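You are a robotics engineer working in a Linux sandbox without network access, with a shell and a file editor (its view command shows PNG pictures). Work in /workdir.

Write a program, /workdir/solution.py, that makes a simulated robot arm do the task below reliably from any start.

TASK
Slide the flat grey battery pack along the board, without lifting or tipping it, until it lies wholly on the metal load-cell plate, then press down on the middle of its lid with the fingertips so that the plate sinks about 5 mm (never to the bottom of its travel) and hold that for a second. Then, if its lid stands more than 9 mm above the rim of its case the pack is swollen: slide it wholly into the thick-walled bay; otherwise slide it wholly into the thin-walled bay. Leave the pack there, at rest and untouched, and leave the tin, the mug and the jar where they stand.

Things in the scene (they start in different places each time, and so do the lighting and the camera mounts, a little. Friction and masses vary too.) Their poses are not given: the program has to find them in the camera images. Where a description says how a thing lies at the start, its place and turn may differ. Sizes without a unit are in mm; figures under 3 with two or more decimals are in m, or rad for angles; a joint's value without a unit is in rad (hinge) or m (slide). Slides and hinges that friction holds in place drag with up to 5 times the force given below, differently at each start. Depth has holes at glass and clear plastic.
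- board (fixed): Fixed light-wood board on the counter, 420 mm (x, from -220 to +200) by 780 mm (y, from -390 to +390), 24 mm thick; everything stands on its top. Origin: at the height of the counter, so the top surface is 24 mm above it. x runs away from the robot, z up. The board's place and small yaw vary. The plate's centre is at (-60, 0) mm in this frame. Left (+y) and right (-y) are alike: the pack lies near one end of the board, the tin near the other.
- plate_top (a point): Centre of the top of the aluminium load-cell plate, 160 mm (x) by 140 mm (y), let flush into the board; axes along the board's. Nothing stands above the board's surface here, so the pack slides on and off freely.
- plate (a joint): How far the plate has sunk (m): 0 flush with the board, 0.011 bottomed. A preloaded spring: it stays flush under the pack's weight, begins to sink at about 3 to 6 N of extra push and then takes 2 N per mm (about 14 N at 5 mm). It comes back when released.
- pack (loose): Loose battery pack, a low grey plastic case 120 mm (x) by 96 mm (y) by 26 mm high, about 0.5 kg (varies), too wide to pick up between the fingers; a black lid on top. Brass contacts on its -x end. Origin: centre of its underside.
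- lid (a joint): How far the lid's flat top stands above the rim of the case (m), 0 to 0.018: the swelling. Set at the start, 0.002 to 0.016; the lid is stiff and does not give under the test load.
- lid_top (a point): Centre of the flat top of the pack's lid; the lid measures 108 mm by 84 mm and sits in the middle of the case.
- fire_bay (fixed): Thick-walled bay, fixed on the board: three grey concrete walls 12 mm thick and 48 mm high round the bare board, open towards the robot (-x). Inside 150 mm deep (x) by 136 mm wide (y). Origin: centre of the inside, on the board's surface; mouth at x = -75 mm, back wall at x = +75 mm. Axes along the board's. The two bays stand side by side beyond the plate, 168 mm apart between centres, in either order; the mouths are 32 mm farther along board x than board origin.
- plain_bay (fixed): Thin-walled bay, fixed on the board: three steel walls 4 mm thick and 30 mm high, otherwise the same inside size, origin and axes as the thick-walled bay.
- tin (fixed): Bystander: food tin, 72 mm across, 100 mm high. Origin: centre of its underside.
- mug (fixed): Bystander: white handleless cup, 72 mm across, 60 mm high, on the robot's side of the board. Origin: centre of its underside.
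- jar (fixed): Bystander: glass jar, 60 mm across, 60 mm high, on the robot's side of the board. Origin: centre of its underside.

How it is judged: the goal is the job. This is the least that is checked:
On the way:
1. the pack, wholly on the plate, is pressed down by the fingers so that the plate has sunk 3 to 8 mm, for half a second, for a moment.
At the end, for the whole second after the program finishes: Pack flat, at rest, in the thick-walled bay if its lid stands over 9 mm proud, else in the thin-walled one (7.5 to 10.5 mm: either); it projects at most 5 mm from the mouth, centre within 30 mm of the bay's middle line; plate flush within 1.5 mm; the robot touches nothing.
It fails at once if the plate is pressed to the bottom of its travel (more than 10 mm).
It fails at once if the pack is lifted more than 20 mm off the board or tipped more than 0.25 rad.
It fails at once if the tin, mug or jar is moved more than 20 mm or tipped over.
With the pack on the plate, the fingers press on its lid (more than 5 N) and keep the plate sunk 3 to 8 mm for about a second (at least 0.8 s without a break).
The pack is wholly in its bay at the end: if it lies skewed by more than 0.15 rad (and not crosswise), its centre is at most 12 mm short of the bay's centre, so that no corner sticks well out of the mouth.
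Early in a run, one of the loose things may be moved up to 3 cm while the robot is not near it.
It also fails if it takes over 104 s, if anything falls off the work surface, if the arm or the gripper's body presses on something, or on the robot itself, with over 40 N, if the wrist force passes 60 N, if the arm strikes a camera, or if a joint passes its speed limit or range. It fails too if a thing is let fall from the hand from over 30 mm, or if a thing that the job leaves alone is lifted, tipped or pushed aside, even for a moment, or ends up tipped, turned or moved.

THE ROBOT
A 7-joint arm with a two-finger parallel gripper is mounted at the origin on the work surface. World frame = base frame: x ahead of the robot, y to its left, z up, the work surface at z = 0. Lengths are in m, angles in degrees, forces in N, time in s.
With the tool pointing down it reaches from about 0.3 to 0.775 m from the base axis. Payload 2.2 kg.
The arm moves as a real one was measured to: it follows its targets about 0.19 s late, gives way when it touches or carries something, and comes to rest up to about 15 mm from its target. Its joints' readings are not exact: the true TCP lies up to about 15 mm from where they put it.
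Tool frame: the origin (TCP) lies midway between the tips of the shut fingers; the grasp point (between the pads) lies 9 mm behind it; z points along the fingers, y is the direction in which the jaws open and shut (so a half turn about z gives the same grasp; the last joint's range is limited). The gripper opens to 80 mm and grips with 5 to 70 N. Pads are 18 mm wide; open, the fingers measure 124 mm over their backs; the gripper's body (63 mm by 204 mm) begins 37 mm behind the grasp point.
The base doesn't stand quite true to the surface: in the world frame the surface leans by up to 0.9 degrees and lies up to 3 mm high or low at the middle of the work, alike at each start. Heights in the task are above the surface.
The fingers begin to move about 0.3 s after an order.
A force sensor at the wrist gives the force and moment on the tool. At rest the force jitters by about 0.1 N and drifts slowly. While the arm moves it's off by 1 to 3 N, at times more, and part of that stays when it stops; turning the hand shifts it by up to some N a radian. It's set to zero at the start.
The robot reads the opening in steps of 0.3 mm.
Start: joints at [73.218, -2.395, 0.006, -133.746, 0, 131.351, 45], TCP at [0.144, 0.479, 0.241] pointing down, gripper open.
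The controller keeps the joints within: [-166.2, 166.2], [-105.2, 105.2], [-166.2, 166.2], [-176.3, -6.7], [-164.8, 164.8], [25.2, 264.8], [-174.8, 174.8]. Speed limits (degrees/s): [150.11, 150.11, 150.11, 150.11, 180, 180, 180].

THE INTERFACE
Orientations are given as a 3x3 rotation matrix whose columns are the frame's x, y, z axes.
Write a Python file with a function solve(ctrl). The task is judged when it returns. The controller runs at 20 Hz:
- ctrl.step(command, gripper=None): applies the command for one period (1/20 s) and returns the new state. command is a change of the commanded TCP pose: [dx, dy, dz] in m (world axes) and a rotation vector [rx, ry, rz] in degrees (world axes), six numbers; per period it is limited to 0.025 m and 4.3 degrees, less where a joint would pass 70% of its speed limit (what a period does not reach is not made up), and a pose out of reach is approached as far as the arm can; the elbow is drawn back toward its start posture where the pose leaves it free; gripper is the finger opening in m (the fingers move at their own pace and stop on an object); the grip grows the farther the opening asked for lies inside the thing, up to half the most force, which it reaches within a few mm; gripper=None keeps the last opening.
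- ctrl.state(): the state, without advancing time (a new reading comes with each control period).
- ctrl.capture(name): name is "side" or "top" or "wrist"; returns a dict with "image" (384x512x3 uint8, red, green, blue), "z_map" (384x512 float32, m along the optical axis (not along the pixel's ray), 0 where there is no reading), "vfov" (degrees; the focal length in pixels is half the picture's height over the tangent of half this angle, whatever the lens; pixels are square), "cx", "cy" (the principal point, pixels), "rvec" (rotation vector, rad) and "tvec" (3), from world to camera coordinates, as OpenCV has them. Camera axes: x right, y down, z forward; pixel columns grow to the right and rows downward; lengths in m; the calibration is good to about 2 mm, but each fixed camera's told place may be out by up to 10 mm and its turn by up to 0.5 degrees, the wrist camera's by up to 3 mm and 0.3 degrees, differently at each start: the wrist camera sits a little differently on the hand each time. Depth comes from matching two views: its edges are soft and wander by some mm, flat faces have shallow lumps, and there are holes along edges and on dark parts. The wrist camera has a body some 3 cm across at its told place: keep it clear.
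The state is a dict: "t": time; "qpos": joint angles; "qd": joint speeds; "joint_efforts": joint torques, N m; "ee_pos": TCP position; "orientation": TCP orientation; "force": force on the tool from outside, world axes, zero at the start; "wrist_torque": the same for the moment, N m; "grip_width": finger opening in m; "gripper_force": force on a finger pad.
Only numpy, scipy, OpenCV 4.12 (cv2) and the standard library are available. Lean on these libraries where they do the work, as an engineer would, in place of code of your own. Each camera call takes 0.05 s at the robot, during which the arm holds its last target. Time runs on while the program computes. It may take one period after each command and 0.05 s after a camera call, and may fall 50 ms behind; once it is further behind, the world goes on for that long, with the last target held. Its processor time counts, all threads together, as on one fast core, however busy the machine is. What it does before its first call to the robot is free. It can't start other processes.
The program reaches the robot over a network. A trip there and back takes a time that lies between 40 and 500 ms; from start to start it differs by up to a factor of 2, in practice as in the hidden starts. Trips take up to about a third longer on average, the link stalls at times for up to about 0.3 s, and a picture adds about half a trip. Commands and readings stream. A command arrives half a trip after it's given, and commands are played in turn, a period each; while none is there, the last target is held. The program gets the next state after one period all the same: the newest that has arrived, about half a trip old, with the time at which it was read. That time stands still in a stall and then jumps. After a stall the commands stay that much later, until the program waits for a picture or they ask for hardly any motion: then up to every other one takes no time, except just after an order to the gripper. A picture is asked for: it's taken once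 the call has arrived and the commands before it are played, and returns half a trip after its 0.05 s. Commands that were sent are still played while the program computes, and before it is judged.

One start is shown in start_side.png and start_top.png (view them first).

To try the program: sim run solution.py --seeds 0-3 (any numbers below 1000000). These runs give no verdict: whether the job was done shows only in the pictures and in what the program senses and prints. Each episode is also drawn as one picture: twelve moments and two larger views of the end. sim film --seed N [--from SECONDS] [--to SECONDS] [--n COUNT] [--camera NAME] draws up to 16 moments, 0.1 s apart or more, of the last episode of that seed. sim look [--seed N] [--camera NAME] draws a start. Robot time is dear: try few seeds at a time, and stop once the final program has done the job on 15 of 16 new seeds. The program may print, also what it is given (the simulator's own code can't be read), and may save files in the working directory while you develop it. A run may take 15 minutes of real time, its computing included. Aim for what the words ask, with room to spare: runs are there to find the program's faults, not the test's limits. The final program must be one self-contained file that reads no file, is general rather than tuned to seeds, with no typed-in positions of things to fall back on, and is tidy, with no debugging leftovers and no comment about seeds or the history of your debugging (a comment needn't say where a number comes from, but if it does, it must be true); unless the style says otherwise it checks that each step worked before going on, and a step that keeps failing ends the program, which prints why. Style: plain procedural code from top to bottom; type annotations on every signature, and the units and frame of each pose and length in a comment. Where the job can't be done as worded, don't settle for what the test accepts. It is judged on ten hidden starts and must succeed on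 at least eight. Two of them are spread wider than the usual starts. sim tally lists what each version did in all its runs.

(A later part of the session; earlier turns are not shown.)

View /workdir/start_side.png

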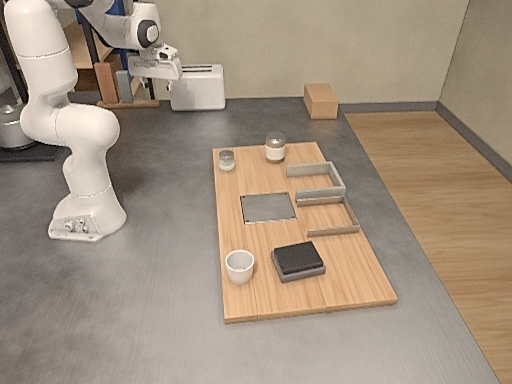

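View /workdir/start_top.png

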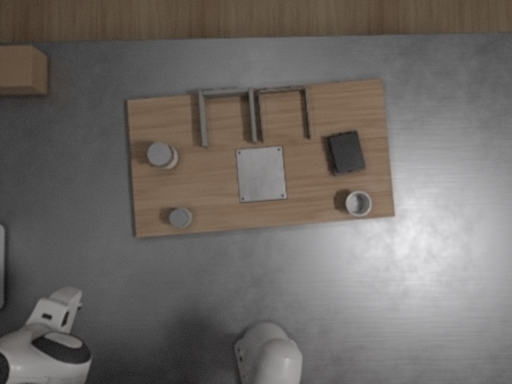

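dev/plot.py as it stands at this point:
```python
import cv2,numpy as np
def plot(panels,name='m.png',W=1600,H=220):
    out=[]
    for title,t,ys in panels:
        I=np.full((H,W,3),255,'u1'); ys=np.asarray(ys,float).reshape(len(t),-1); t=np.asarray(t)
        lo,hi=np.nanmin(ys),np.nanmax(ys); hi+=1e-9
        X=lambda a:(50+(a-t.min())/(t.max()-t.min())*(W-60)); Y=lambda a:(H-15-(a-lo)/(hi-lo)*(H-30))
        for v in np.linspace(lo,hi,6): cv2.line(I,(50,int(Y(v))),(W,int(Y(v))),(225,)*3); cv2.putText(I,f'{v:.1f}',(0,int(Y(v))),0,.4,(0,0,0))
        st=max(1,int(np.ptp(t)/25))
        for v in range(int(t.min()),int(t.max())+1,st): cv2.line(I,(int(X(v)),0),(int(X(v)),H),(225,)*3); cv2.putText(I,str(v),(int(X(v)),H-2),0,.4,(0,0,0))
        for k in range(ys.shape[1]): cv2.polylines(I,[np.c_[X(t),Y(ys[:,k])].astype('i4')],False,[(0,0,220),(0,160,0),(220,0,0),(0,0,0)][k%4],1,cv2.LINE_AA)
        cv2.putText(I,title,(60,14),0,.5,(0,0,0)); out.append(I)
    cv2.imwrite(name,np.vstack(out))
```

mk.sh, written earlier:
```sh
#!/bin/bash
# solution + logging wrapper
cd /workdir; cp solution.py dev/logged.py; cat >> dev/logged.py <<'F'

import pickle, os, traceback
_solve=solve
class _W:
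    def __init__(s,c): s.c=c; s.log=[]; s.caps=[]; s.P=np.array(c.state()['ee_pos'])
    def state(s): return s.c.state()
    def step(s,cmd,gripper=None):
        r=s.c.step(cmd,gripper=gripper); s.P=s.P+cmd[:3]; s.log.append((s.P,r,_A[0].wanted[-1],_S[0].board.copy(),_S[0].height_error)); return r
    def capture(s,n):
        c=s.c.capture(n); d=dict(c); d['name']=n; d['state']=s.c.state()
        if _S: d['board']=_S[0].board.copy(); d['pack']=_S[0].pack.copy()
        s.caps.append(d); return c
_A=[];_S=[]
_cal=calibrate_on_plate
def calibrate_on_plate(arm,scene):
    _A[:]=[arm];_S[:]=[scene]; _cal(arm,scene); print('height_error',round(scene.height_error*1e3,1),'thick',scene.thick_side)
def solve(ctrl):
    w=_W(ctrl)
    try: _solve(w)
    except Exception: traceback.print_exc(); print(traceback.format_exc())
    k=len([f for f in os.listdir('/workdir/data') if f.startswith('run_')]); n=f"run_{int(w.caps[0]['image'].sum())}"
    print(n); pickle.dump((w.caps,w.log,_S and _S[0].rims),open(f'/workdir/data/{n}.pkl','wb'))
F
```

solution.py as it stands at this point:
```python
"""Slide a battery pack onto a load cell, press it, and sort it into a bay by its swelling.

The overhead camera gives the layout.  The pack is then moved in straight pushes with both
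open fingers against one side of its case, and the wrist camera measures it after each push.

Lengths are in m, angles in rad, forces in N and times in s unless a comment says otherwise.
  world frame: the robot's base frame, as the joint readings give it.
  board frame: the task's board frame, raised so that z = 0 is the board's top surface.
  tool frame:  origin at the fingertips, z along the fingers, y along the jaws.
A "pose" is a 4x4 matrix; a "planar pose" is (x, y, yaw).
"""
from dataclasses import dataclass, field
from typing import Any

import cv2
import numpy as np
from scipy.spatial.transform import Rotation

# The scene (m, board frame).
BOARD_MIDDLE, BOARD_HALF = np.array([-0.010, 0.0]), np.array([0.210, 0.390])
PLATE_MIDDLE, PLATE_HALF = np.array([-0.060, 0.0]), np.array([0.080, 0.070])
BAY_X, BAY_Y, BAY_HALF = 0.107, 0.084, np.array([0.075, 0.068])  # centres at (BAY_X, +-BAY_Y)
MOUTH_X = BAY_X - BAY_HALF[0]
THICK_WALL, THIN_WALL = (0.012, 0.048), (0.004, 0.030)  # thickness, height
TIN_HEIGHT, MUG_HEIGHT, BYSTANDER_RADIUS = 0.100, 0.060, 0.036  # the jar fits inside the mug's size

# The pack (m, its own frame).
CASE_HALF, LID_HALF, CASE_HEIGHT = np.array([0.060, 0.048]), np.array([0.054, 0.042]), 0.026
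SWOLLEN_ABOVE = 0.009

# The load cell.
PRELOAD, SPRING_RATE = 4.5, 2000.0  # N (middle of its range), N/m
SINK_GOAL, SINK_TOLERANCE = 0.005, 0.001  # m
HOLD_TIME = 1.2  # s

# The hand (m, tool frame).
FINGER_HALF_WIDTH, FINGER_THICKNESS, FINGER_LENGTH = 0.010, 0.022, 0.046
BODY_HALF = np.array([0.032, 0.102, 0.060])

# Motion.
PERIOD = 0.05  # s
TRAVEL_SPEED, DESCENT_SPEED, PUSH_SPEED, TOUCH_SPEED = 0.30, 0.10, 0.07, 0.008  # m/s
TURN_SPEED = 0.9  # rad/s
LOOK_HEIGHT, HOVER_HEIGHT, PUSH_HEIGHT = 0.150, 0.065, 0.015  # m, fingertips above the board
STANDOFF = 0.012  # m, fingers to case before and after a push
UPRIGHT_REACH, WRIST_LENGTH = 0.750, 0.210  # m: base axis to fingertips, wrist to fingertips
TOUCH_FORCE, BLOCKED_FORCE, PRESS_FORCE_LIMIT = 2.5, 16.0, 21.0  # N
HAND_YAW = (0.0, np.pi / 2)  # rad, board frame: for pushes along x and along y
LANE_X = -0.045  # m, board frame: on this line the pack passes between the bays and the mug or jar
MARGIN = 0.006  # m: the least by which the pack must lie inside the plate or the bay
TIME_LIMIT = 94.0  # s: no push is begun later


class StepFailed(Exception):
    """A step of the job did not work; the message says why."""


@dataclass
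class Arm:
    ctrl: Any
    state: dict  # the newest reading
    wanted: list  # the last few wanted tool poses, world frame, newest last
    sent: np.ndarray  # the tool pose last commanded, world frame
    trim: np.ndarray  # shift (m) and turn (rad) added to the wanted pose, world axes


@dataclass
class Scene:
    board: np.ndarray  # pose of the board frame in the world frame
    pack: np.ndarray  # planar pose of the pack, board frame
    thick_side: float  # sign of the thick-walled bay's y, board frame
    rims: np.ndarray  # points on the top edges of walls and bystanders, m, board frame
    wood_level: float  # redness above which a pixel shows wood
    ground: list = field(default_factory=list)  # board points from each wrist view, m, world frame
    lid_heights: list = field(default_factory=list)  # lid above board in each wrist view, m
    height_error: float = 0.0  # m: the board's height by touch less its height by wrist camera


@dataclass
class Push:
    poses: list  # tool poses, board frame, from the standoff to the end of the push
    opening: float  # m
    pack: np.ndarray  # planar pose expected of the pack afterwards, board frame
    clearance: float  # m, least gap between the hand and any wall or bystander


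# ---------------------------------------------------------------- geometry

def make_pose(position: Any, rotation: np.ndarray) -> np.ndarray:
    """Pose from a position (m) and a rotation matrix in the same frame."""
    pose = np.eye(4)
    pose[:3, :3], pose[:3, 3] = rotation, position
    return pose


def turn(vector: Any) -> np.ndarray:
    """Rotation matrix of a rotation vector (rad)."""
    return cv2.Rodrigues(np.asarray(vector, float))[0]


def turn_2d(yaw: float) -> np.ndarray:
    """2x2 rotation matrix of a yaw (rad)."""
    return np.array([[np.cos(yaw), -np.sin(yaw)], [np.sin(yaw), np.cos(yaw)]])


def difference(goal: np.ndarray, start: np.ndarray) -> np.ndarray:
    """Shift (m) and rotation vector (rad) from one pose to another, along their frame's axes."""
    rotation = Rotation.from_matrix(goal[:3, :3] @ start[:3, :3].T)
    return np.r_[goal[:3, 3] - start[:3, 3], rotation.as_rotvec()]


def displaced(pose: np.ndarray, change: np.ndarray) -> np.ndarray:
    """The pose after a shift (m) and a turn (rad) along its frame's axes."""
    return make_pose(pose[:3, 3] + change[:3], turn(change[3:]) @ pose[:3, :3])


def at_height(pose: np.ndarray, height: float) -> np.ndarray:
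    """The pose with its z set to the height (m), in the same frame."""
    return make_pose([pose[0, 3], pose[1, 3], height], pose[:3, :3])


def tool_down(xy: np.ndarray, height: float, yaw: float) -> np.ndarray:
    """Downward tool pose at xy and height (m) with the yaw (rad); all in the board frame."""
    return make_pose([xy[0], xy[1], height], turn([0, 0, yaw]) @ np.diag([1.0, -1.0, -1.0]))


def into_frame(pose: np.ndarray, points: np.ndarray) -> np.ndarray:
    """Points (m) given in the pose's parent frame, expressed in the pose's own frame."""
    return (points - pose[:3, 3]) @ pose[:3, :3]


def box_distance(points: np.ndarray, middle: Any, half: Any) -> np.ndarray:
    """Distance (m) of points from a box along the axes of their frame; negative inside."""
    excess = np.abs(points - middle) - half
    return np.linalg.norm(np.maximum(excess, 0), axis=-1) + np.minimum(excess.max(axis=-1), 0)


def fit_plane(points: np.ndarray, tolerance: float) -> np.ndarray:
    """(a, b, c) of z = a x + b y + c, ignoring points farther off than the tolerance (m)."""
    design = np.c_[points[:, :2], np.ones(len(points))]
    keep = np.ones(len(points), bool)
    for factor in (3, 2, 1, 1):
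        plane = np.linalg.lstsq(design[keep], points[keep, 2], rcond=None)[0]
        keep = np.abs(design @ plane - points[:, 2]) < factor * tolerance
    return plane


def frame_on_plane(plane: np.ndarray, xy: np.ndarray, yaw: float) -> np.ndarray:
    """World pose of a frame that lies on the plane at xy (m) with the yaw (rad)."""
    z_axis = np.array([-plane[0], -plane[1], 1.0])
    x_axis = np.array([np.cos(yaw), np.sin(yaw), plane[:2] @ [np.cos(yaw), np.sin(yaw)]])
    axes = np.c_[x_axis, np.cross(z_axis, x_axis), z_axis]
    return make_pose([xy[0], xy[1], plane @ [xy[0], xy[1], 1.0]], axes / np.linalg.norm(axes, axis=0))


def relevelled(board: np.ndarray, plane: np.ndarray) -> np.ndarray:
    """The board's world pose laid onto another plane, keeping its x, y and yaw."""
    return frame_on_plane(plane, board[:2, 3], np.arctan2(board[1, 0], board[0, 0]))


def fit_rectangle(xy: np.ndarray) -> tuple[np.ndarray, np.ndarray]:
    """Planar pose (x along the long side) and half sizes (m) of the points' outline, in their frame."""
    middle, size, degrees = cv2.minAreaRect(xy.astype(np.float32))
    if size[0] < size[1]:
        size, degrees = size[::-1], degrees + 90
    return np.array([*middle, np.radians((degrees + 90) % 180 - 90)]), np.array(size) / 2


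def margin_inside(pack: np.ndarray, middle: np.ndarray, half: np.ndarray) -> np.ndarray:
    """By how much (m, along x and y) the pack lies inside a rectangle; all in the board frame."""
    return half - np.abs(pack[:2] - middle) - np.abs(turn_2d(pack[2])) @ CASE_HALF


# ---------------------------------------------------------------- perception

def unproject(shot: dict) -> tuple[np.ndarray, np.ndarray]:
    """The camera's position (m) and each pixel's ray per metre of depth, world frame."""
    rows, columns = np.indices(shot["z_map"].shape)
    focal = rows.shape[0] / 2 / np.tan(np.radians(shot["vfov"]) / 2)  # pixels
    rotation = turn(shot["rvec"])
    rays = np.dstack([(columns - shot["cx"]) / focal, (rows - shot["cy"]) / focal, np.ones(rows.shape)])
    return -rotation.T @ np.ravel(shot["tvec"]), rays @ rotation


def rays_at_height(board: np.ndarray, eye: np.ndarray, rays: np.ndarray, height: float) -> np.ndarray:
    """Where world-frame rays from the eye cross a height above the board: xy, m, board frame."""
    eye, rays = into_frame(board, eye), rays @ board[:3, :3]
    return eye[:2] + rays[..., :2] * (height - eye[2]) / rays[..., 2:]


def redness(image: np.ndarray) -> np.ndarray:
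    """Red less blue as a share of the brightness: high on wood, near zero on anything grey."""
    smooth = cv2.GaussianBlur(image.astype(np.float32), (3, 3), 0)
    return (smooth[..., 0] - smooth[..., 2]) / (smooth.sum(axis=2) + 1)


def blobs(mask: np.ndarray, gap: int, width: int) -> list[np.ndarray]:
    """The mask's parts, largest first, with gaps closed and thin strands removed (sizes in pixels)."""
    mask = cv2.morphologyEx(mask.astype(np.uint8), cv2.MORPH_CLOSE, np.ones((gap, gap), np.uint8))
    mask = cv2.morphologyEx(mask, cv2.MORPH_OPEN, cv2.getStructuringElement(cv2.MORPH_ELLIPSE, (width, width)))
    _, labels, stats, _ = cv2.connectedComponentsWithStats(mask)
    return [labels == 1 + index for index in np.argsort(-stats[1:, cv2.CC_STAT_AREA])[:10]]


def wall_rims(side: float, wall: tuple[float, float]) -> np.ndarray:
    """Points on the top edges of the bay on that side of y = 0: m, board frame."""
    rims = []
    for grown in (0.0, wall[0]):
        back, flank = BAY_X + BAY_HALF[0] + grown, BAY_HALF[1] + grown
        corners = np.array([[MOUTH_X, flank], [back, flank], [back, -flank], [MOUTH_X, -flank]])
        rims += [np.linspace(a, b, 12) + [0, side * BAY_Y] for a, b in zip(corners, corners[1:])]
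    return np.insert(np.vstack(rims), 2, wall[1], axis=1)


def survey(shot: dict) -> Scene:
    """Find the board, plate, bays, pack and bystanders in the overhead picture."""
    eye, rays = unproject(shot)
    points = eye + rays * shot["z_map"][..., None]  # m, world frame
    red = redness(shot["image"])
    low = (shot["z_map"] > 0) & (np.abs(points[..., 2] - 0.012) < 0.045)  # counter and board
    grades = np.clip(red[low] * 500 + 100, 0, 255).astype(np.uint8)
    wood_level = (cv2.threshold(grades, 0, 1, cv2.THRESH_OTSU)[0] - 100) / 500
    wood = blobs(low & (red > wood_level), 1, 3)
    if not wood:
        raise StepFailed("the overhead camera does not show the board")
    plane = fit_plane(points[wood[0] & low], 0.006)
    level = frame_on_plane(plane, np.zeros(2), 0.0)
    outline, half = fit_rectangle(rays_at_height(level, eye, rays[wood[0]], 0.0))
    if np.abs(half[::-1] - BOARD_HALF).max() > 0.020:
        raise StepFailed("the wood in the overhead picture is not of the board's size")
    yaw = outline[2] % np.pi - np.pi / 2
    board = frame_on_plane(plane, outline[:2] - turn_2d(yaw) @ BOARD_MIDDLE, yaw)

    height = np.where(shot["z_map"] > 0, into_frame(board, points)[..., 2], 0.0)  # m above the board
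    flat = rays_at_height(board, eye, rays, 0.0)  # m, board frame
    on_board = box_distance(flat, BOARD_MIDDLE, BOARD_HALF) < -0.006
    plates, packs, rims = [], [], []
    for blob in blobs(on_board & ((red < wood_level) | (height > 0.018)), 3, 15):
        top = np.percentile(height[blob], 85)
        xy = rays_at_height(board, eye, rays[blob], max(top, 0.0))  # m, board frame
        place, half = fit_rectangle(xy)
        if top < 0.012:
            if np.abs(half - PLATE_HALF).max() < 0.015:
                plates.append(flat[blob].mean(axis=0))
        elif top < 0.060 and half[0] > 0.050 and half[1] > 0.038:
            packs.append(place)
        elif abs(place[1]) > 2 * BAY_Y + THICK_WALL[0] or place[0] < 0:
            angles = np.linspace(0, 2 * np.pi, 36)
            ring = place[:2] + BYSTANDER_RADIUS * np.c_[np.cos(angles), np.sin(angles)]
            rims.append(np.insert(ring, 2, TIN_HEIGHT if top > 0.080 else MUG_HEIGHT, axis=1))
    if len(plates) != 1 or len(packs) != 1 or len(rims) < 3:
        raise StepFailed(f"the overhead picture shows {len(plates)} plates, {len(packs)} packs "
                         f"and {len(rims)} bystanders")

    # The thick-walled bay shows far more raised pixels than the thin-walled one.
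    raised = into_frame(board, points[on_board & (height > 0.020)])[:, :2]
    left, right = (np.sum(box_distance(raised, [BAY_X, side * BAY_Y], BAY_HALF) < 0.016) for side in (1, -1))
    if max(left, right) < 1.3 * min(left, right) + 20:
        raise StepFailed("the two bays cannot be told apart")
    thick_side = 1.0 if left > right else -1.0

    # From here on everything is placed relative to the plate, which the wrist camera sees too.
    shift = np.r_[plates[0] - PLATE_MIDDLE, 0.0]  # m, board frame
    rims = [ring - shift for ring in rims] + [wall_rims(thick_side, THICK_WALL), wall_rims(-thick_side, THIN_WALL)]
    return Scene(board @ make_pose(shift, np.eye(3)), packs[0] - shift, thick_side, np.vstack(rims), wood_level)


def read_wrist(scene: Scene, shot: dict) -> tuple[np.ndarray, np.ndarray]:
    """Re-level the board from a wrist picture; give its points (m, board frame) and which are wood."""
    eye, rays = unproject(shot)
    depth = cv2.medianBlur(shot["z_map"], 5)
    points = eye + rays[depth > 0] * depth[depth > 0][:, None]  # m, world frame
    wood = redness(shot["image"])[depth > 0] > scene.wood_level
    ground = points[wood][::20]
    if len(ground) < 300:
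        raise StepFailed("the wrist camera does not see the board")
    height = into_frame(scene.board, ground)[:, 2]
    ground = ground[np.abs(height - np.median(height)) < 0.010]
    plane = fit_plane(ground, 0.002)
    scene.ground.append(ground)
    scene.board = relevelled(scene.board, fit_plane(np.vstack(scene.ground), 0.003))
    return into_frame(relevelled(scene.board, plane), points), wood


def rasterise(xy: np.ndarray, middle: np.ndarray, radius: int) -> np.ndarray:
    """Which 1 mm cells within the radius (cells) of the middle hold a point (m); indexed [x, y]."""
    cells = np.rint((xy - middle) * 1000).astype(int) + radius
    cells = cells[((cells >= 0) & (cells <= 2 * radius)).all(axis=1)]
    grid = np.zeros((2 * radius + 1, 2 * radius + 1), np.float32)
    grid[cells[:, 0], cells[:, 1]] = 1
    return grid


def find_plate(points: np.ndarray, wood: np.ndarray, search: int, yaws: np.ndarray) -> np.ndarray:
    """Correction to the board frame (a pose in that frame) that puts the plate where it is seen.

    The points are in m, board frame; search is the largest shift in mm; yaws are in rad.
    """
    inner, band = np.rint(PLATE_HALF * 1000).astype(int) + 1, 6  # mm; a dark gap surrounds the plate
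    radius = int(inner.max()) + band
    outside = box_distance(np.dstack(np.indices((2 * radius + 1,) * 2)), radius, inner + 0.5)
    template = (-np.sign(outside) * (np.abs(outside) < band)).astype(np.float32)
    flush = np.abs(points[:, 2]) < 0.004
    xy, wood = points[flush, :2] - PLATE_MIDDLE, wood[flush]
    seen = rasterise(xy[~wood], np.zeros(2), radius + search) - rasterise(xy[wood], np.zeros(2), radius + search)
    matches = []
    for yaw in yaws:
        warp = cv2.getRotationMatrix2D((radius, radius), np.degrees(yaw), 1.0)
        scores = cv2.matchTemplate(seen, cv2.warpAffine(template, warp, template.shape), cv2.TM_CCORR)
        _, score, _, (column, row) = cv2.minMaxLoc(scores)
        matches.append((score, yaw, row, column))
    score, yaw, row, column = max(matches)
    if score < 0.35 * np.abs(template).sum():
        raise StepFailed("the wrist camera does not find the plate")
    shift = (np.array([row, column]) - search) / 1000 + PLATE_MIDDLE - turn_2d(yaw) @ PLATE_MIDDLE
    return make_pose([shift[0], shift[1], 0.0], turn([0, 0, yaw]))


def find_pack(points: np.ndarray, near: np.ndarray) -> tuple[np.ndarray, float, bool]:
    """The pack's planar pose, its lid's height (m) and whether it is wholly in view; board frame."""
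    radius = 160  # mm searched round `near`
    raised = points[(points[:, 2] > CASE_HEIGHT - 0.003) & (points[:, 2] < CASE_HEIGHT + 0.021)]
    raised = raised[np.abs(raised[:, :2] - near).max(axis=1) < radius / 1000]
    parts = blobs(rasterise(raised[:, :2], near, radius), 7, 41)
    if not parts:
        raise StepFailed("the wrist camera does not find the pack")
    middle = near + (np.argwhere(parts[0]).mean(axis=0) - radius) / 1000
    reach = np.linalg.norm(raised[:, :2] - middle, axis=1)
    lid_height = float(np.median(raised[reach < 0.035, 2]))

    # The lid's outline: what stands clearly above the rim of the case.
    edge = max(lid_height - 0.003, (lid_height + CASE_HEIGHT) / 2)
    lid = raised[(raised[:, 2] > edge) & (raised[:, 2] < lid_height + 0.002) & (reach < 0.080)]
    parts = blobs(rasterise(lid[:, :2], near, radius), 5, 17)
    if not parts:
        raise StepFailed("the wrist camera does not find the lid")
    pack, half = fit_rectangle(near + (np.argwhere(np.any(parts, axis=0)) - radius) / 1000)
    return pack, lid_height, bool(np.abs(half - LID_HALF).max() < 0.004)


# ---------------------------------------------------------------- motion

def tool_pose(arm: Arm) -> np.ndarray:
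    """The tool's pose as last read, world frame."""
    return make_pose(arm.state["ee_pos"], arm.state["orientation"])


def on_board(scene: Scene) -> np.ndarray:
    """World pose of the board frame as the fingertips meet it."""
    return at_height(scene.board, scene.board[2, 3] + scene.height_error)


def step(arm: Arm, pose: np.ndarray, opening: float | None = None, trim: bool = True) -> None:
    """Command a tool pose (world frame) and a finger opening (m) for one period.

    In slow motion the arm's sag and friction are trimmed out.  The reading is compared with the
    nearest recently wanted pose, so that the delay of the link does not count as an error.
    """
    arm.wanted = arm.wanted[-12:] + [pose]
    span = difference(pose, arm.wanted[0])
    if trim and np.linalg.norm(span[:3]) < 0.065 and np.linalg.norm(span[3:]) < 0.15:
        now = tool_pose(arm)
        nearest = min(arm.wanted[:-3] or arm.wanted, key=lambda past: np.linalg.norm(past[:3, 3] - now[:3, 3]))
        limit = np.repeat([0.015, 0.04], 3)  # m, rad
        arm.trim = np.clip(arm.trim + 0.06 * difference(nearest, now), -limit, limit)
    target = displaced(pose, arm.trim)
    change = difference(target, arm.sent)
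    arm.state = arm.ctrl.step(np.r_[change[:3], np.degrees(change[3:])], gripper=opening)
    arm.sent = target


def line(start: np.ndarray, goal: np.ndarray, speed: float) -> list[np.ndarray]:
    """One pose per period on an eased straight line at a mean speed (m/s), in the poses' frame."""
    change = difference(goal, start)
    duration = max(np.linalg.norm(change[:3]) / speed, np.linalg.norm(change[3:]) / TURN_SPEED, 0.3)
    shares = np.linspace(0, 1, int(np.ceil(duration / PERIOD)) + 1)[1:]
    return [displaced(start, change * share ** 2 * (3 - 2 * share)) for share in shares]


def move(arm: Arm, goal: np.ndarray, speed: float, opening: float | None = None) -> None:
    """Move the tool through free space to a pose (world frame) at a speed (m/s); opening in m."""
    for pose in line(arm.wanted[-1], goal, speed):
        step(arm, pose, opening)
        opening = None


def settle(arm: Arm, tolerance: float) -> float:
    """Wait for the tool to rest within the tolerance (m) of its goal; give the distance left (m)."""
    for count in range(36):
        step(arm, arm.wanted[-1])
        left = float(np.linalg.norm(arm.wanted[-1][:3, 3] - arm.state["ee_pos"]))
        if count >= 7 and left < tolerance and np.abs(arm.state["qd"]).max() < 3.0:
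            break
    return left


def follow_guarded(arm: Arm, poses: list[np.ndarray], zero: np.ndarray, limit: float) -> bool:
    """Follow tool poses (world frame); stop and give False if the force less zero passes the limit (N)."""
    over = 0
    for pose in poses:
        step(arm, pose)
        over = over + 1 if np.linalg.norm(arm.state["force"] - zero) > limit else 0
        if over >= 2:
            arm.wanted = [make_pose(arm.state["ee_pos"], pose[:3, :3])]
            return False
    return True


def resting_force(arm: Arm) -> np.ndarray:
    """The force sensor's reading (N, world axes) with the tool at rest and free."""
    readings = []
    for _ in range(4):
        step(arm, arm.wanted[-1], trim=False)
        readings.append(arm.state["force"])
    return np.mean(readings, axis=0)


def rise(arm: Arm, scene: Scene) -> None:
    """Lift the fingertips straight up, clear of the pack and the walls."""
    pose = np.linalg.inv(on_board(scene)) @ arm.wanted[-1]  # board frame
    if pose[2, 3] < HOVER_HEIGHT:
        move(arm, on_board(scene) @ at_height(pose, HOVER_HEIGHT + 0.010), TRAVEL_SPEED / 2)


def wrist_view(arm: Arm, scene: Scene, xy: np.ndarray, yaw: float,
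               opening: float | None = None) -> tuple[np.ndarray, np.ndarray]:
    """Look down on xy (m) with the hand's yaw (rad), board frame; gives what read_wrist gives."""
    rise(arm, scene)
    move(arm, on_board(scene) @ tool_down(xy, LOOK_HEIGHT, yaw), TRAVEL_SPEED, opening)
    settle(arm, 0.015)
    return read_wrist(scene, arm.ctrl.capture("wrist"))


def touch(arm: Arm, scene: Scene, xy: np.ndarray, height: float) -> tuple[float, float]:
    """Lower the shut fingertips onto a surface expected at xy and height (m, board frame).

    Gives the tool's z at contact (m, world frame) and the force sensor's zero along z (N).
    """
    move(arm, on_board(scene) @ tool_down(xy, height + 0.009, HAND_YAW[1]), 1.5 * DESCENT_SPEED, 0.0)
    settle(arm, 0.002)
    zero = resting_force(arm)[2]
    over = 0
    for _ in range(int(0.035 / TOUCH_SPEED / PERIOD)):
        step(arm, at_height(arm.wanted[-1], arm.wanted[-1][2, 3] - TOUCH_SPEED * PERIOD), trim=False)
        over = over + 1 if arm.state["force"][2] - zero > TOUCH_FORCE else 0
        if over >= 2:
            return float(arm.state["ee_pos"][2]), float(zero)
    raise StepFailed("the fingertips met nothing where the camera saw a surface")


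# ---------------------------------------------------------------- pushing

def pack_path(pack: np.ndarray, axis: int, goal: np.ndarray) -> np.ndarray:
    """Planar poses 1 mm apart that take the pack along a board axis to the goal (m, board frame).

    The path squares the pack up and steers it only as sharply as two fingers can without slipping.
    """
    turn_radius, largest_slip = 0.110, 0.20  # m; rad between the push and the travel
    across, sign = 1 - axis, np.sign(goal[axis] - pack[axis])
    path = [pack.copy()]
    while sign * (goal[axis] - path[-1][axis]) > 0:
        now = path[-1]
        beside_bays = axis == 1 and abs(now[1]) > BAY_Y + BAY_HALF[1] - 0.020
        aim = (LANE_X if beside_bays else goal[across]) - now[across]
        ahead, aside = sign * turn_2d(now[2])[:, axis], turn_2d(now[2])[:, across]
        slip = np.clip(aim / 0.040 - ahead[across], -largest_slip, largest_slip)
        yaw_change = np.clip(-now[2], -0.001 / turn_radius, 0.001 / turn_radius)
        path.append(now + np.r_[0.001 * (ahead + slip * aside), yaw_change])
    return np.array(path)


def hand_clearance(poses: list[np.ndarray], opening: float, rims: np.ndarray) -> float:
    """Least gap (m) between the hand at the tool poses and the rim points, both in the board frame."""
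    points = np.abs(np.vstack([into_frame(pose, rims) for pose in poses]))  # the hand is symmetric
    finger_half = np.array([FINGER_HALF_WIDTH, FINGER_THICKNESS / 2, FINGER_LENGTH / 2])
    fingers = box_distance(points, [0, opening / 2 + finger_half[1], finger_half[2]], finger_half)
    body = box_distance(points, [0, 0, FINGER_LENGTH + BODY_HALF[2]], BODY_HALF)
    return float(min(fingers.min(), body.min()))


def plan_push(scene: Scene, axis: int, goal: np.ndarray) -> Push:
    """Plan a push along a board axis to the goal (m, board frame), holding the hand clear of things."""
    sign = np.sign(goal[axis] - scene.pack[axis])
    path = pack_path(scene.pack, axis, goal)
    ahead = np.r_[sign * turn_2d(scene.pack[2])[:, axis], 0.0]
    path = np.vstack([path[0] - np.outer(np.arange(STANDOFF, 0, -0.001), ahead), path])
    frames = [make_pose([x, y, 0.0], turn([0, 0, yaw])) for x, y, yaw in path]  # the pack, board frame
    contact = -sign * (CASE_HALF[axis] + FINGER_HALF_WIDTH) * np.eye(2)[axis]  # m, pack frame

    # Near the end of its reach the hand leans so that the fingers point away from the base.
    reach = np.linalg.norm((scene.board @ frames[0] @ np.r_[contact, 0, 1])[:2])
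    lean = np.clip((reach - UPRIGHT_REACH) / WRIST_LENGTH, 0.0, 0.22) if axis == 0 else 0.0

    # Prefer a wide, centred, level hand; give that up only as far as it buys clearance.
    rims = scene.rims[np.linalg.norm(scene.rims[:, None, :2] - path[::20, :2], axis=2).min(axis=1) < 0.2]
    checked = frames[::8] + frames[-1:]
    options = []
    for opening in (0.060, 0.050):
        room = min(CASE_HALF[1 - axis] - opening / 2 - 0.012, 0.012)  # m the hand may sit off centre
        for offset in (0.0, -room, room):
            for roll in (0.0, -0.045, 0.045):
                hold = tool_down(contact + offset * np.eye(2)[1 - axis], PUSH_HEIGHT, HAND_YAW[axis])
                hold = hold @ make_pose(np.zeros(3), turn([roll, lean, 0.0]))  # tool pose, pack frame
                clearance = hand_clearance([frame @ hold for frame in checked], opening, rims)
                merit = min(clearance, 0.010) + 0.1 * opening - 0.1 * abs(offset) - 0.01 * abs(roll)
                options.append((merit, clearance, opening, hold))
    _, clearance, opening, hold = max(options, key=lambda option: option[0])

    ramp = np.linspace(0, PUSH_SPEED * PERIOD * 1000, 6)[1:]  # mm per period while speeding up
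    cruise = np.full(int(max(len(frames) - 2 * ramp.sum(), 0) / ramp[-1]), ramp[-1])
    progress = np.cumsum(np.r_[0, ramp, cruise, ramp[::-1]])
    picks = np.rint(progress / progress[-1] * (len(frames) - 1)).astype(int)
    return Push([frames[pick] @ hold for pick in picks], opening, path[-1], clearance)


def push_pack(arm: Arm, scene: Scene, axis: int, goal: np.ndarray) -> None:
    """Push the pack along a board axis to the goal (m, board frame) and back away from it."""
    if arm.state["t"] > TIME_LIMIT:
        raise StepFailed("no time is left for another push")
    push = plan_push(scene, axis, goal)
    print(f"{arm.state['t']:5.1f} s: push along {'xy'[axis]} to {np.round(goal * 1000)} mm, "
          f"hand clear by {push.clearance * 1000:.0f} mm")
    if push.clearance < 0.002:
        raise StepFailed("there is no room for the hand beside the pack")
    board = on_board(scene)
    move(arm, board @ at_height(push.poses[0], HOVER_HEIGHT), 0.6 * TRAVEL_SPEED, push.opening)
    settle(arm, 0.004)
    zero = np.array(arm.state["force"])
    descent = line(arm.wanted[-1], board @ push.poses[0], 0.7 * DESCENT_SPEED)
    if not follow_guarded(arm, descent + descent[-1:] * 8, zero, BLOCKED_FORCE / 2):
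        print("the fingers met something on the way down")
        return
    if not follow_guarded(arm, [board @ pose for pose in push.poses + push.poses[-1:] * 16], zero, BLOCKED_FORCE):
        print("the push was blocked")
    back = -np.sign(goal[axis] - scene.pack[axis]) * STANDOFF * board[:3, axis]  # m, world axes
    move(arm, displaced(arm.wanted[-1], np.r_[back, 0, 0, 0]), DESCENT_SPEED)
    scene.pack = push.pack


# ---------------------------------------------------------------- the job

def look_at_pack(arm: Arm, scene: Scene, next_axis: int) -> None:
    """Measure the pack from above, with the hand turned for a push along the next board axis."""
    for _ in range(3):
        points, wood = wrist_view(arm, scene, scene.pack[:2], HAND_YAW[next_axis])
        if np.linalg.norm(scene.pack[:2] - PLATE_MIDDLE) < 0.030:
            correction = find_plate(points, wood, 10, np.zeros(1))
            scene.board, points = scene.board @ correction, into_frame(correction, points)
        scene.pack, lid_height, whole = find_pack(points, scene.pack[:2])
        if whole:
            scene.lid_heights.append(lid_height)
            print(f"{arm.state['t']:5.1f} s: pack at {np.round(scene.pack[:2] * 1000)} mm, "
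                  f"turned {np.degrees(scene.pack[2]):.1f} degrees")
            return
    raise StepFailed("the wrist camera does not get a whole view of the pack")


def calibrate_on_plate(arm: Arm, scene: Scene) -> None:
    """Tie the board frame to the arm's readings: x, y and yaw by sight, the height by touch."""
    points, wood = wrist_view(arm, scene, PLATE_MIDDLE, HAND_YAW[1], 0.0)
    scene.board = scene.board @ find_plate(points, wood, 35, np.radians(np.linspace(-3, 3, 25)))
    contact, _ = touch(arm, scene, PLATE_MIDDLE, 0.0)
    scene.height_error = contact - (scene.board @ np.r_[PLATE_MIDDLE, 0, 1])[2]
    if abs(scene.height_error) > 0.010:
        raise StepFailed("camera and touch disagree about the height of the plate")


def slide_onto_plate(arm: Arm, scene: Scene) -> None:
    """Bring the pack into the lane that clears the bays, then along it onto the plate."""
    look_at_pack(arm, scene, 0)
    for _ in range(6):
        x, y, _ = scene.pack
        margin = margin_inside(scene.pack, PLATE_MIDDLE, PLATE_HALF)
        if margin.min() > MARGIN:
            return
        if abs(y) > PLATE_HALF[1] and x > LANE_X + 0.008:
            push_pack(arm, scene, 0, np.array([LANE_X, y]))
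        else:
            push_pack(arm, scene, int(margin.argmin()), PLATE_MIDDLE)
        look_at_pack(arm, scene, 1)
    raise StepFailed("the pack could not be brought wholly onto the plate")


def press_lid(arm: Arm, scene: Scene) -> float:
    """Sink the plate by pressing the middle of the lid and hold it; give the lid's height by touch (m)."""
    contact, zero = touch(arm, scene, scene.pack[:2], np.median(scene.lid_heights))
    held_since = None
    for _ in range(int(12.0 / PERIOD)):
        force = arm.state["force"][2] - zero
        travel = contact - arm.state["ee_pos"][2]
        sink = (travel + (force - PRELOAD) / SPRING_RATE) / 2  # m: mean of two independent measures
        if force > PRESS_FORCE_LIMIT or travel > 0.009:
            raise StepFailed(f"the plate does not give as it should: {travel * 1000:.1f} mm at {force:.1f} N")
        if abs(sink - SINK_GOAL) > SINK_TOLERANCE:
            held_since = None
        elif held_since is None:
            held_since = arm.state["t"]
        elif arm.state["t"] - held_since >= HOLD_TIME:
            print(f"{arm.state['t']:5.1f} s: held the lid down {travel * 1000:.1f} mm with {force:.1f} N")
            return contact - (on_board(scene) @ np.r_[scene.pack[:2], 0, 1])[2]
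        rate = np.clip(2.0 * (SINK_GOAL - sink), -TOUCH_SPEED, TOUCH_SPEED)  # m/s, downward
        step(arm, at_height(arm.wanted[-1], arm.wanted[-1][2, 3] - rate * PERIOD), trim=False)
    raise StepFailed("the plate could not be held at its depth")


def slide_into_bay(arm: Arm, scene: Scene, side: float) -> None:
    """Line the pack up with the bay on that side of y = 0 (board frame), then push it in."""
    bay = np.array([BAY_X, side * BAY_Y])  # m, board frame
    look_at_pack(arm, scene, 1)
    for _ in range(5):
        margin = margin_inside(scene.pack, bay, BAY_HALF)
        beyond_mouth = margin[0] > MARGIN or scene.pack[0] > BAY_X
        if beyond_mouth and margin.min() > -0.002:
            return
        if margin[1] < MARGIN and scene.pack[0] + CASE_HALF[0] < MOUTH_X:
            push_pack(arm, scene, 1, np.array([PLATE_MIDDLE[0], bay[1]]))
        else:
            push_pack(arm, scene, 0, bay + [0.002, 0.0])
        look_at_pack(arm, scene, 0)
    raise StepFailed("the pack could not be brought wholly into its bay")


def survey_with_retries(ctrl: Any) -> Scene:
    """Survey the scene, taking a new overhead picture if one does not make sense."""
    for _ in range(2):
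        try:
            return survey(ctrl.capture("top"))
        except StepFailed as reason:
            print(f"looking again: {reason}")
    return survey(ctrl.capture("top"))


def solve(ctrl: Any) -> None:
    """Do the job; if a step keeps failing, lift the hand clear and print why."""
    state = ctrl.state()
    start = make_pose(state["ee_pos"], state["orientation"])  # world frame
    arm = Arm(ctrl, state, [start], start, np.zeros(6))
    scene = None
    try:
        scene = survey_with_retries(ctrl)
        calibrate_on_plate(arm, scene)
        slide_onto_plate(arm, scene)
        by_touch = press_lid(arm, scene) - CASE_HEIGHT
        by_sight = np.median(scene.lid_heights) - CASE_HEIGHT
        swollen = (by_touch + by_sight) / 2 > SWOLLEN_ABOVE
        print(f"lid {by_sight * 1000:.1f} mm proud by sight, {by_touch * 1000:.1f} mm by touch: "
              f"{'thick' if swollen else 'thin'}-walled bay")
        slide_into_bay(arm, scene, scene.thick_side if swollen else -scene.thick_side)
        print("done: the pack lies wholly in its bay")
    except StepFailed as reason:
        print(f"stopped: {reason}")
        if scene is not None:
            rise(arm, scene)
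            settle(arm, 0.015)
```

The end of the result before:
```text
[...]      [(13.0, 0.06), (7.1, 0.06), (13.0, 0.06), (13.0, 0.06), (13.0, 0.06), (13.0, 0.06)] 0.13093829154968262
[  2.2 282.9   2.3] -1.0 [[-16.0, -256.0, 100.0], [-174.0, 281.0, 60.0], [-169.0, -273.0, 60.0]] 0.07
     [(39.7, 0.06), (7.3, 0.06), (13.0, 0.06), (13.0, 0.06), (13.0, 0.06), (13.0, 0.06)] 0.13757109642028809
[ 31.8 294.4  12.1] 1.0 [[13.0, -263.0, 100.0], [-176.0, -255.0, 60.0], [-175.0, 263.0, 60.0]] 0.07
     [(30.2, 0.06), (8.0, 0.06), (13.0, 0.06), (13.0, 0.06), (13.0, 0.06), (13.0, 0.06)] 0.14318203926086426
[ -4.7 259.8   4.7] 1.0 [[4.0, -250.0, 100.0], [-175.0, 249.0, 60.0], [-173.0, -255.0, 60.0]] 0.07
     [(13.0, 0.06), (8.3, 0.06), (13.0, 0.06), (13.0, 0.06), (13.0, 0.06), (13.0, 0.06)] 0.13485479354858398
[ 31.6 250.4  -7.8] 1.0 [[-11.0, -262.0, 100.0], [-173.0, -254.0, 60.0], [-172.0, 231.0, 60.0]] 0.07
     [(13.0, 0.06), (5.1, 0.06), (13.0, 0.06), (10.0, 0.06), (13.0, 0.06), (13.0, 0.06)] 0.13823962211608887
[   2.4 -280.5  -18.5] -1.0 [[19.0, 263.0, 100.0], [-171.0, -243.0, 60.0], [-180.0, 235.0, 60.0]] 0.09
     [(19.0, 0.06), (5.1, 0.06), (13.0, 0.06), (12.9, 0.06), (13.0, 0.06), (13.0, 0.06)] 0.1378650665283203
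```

```bash
cd /workdir; sed -i 's/abs(now\[1\]) > BAY_Y + BAY_HALF\[1\] - 0.020/abs(now[1]) > PLATE_HALF[1] + CASE_HALF[1] \/ 2/; s/beside_bays = /in_lane = /; s/if beside_bays else/if in_lane else/; s/^LANE_X = -0.045/LANE_X = -0.044/' solution.py; dev/mk.sh; time sim run dev/logged.py --seeds 1
```

```text
seed 1: ran (63.17 s, 0.92 s of it while the program computed)
  peaks (forces smoothed over 0.04 s; joint_speed as a share of its limit): {'wrist_N': 14.75, 'joint_speed': 0.46}
  printed:
    height_error -0.4 thick -1.0
     13.9 s: pack at [   1. -290.] mm, turned -16.6 degrees
     13.9 s: push along x to [ -44. -290.] mm, hand clear by 27 mm
     21.8 s: pack at [ -43. -295.] mm, turned -1.1 degrees
     21.8 s: push along y to [-60.   0.] mm, hand clear by 5 mm
     32.7 s: pack at [-64.  -6.] mm, turned 0.0 degrees
     42.1 s: held the lid down 4.5 mm with 14.0 N
    lid 9.1 mm proud by sight, 8.6 mm by touch: thin-walled bay
     43.4 s: pack at [-60.  -7.] mm, turned 0.0 degrees
     43.4 s: push along y to [-60.  84.] mm, hand clear by 13 mm
     52.0 s: pack at [-60.  84.] mm, turned -0.9 degrees
     52.0 s: push along x to [109.  84.] mm, hand clear by 12 mm
     61.3 s: pack at [110.  84.] mm, turned 0.0 degrees
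    done: the pack lies wholly in its bay
    run_71316258
seed 1 drawn, picture: /workdir/pics/film_14_1.png
1 run

real	0m46.246s
user	0m0.024s
sys	0m0.012s
```

View /workdir/pics/film_14_1.png

```bash
cd /workdir; cat > dev/e.py <<'E'
import pickle,numpy as np,sys,cv2
sys.path[:0]=['dev','.']
from plot import plot
import solution as S
caps,log,rims=pickle.load(open(f'data/{sys.argv[1]}.pkl','rb'))
t=np.array([l[1]['t'] for l in log]);P=np.array([l[0] for l in log]);E=np.array([l[1]['ee_pos'] for l in log]);F=np.array([l[1]['force'] for l in log]);W=np.array([l[2][:3,3] for l in log])
B=np.array([S.into_frame(l[3],l[1]['ee_pos'])-[0,0,l[4]] for l in log])
O=np.array([S.difference(S.make_pose(l[1]['ee_pos'],l[1]['orientation']),k[2])[3:] for l,k in zip(log[8:],log)])
m=np.ones(len(t),bool)
if len(sys.argv)>2: m=(t>float(sys.argv[2]))&(t<float(sys.argv[3]))
plot([('xy board',t[m],B[m,:2]*1e3),('z',t[m],np.clip(B[m,2]*1e3,-5,50)),('err',t[8:][m[8:]],np.clip((E[8:]-W[:-8])*1e3,-10,10)[m[8:]]),('rot err',t[8:][m[8:]],np.clip(O*57.3,-2,2)[m[8:]]),('F',t[m],F[m]),('trim',t[m],(P-W)[m]*1e3)],W=1900)
ims=[]
for c in caps[1:]:
    R=cv2.Rodrigues(np.array(c['rvec'],float))[0];f=192/np.tan(np.radians(c['vfov'])/2)
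    I=c['image'][...,::-1].copy();b=c['board']
    pl=np.array([[x,y,0] for x in np.linspace(-.14,.02,9) for y in (-.07,.07)])
    X=(np.vstack([rims,pl])@b[:3,:3].T+b[:3,3])@R.T+c['tvec']
    for x in X:
        if x[2]>.03: cv2.circle(I,(int(x[0]/x[2]*f+c['cx']),int(x[1]/x[2]*f+c['cy'])),2,(0,255,0),-1)
    I[c['z_map']==0]=(255,0,255)
    ims.append(I)
ims+=[ims[0]*0]*(-len(ims)%4)
cv2.imwrite('w.png',np.vstack([np.hstack(ims[k:k+4]) for k in range(0,len(ims),4)]))
E
python3 dev/e.py run_71316258
```

View /workdir/m.png

View /workdir/w.png

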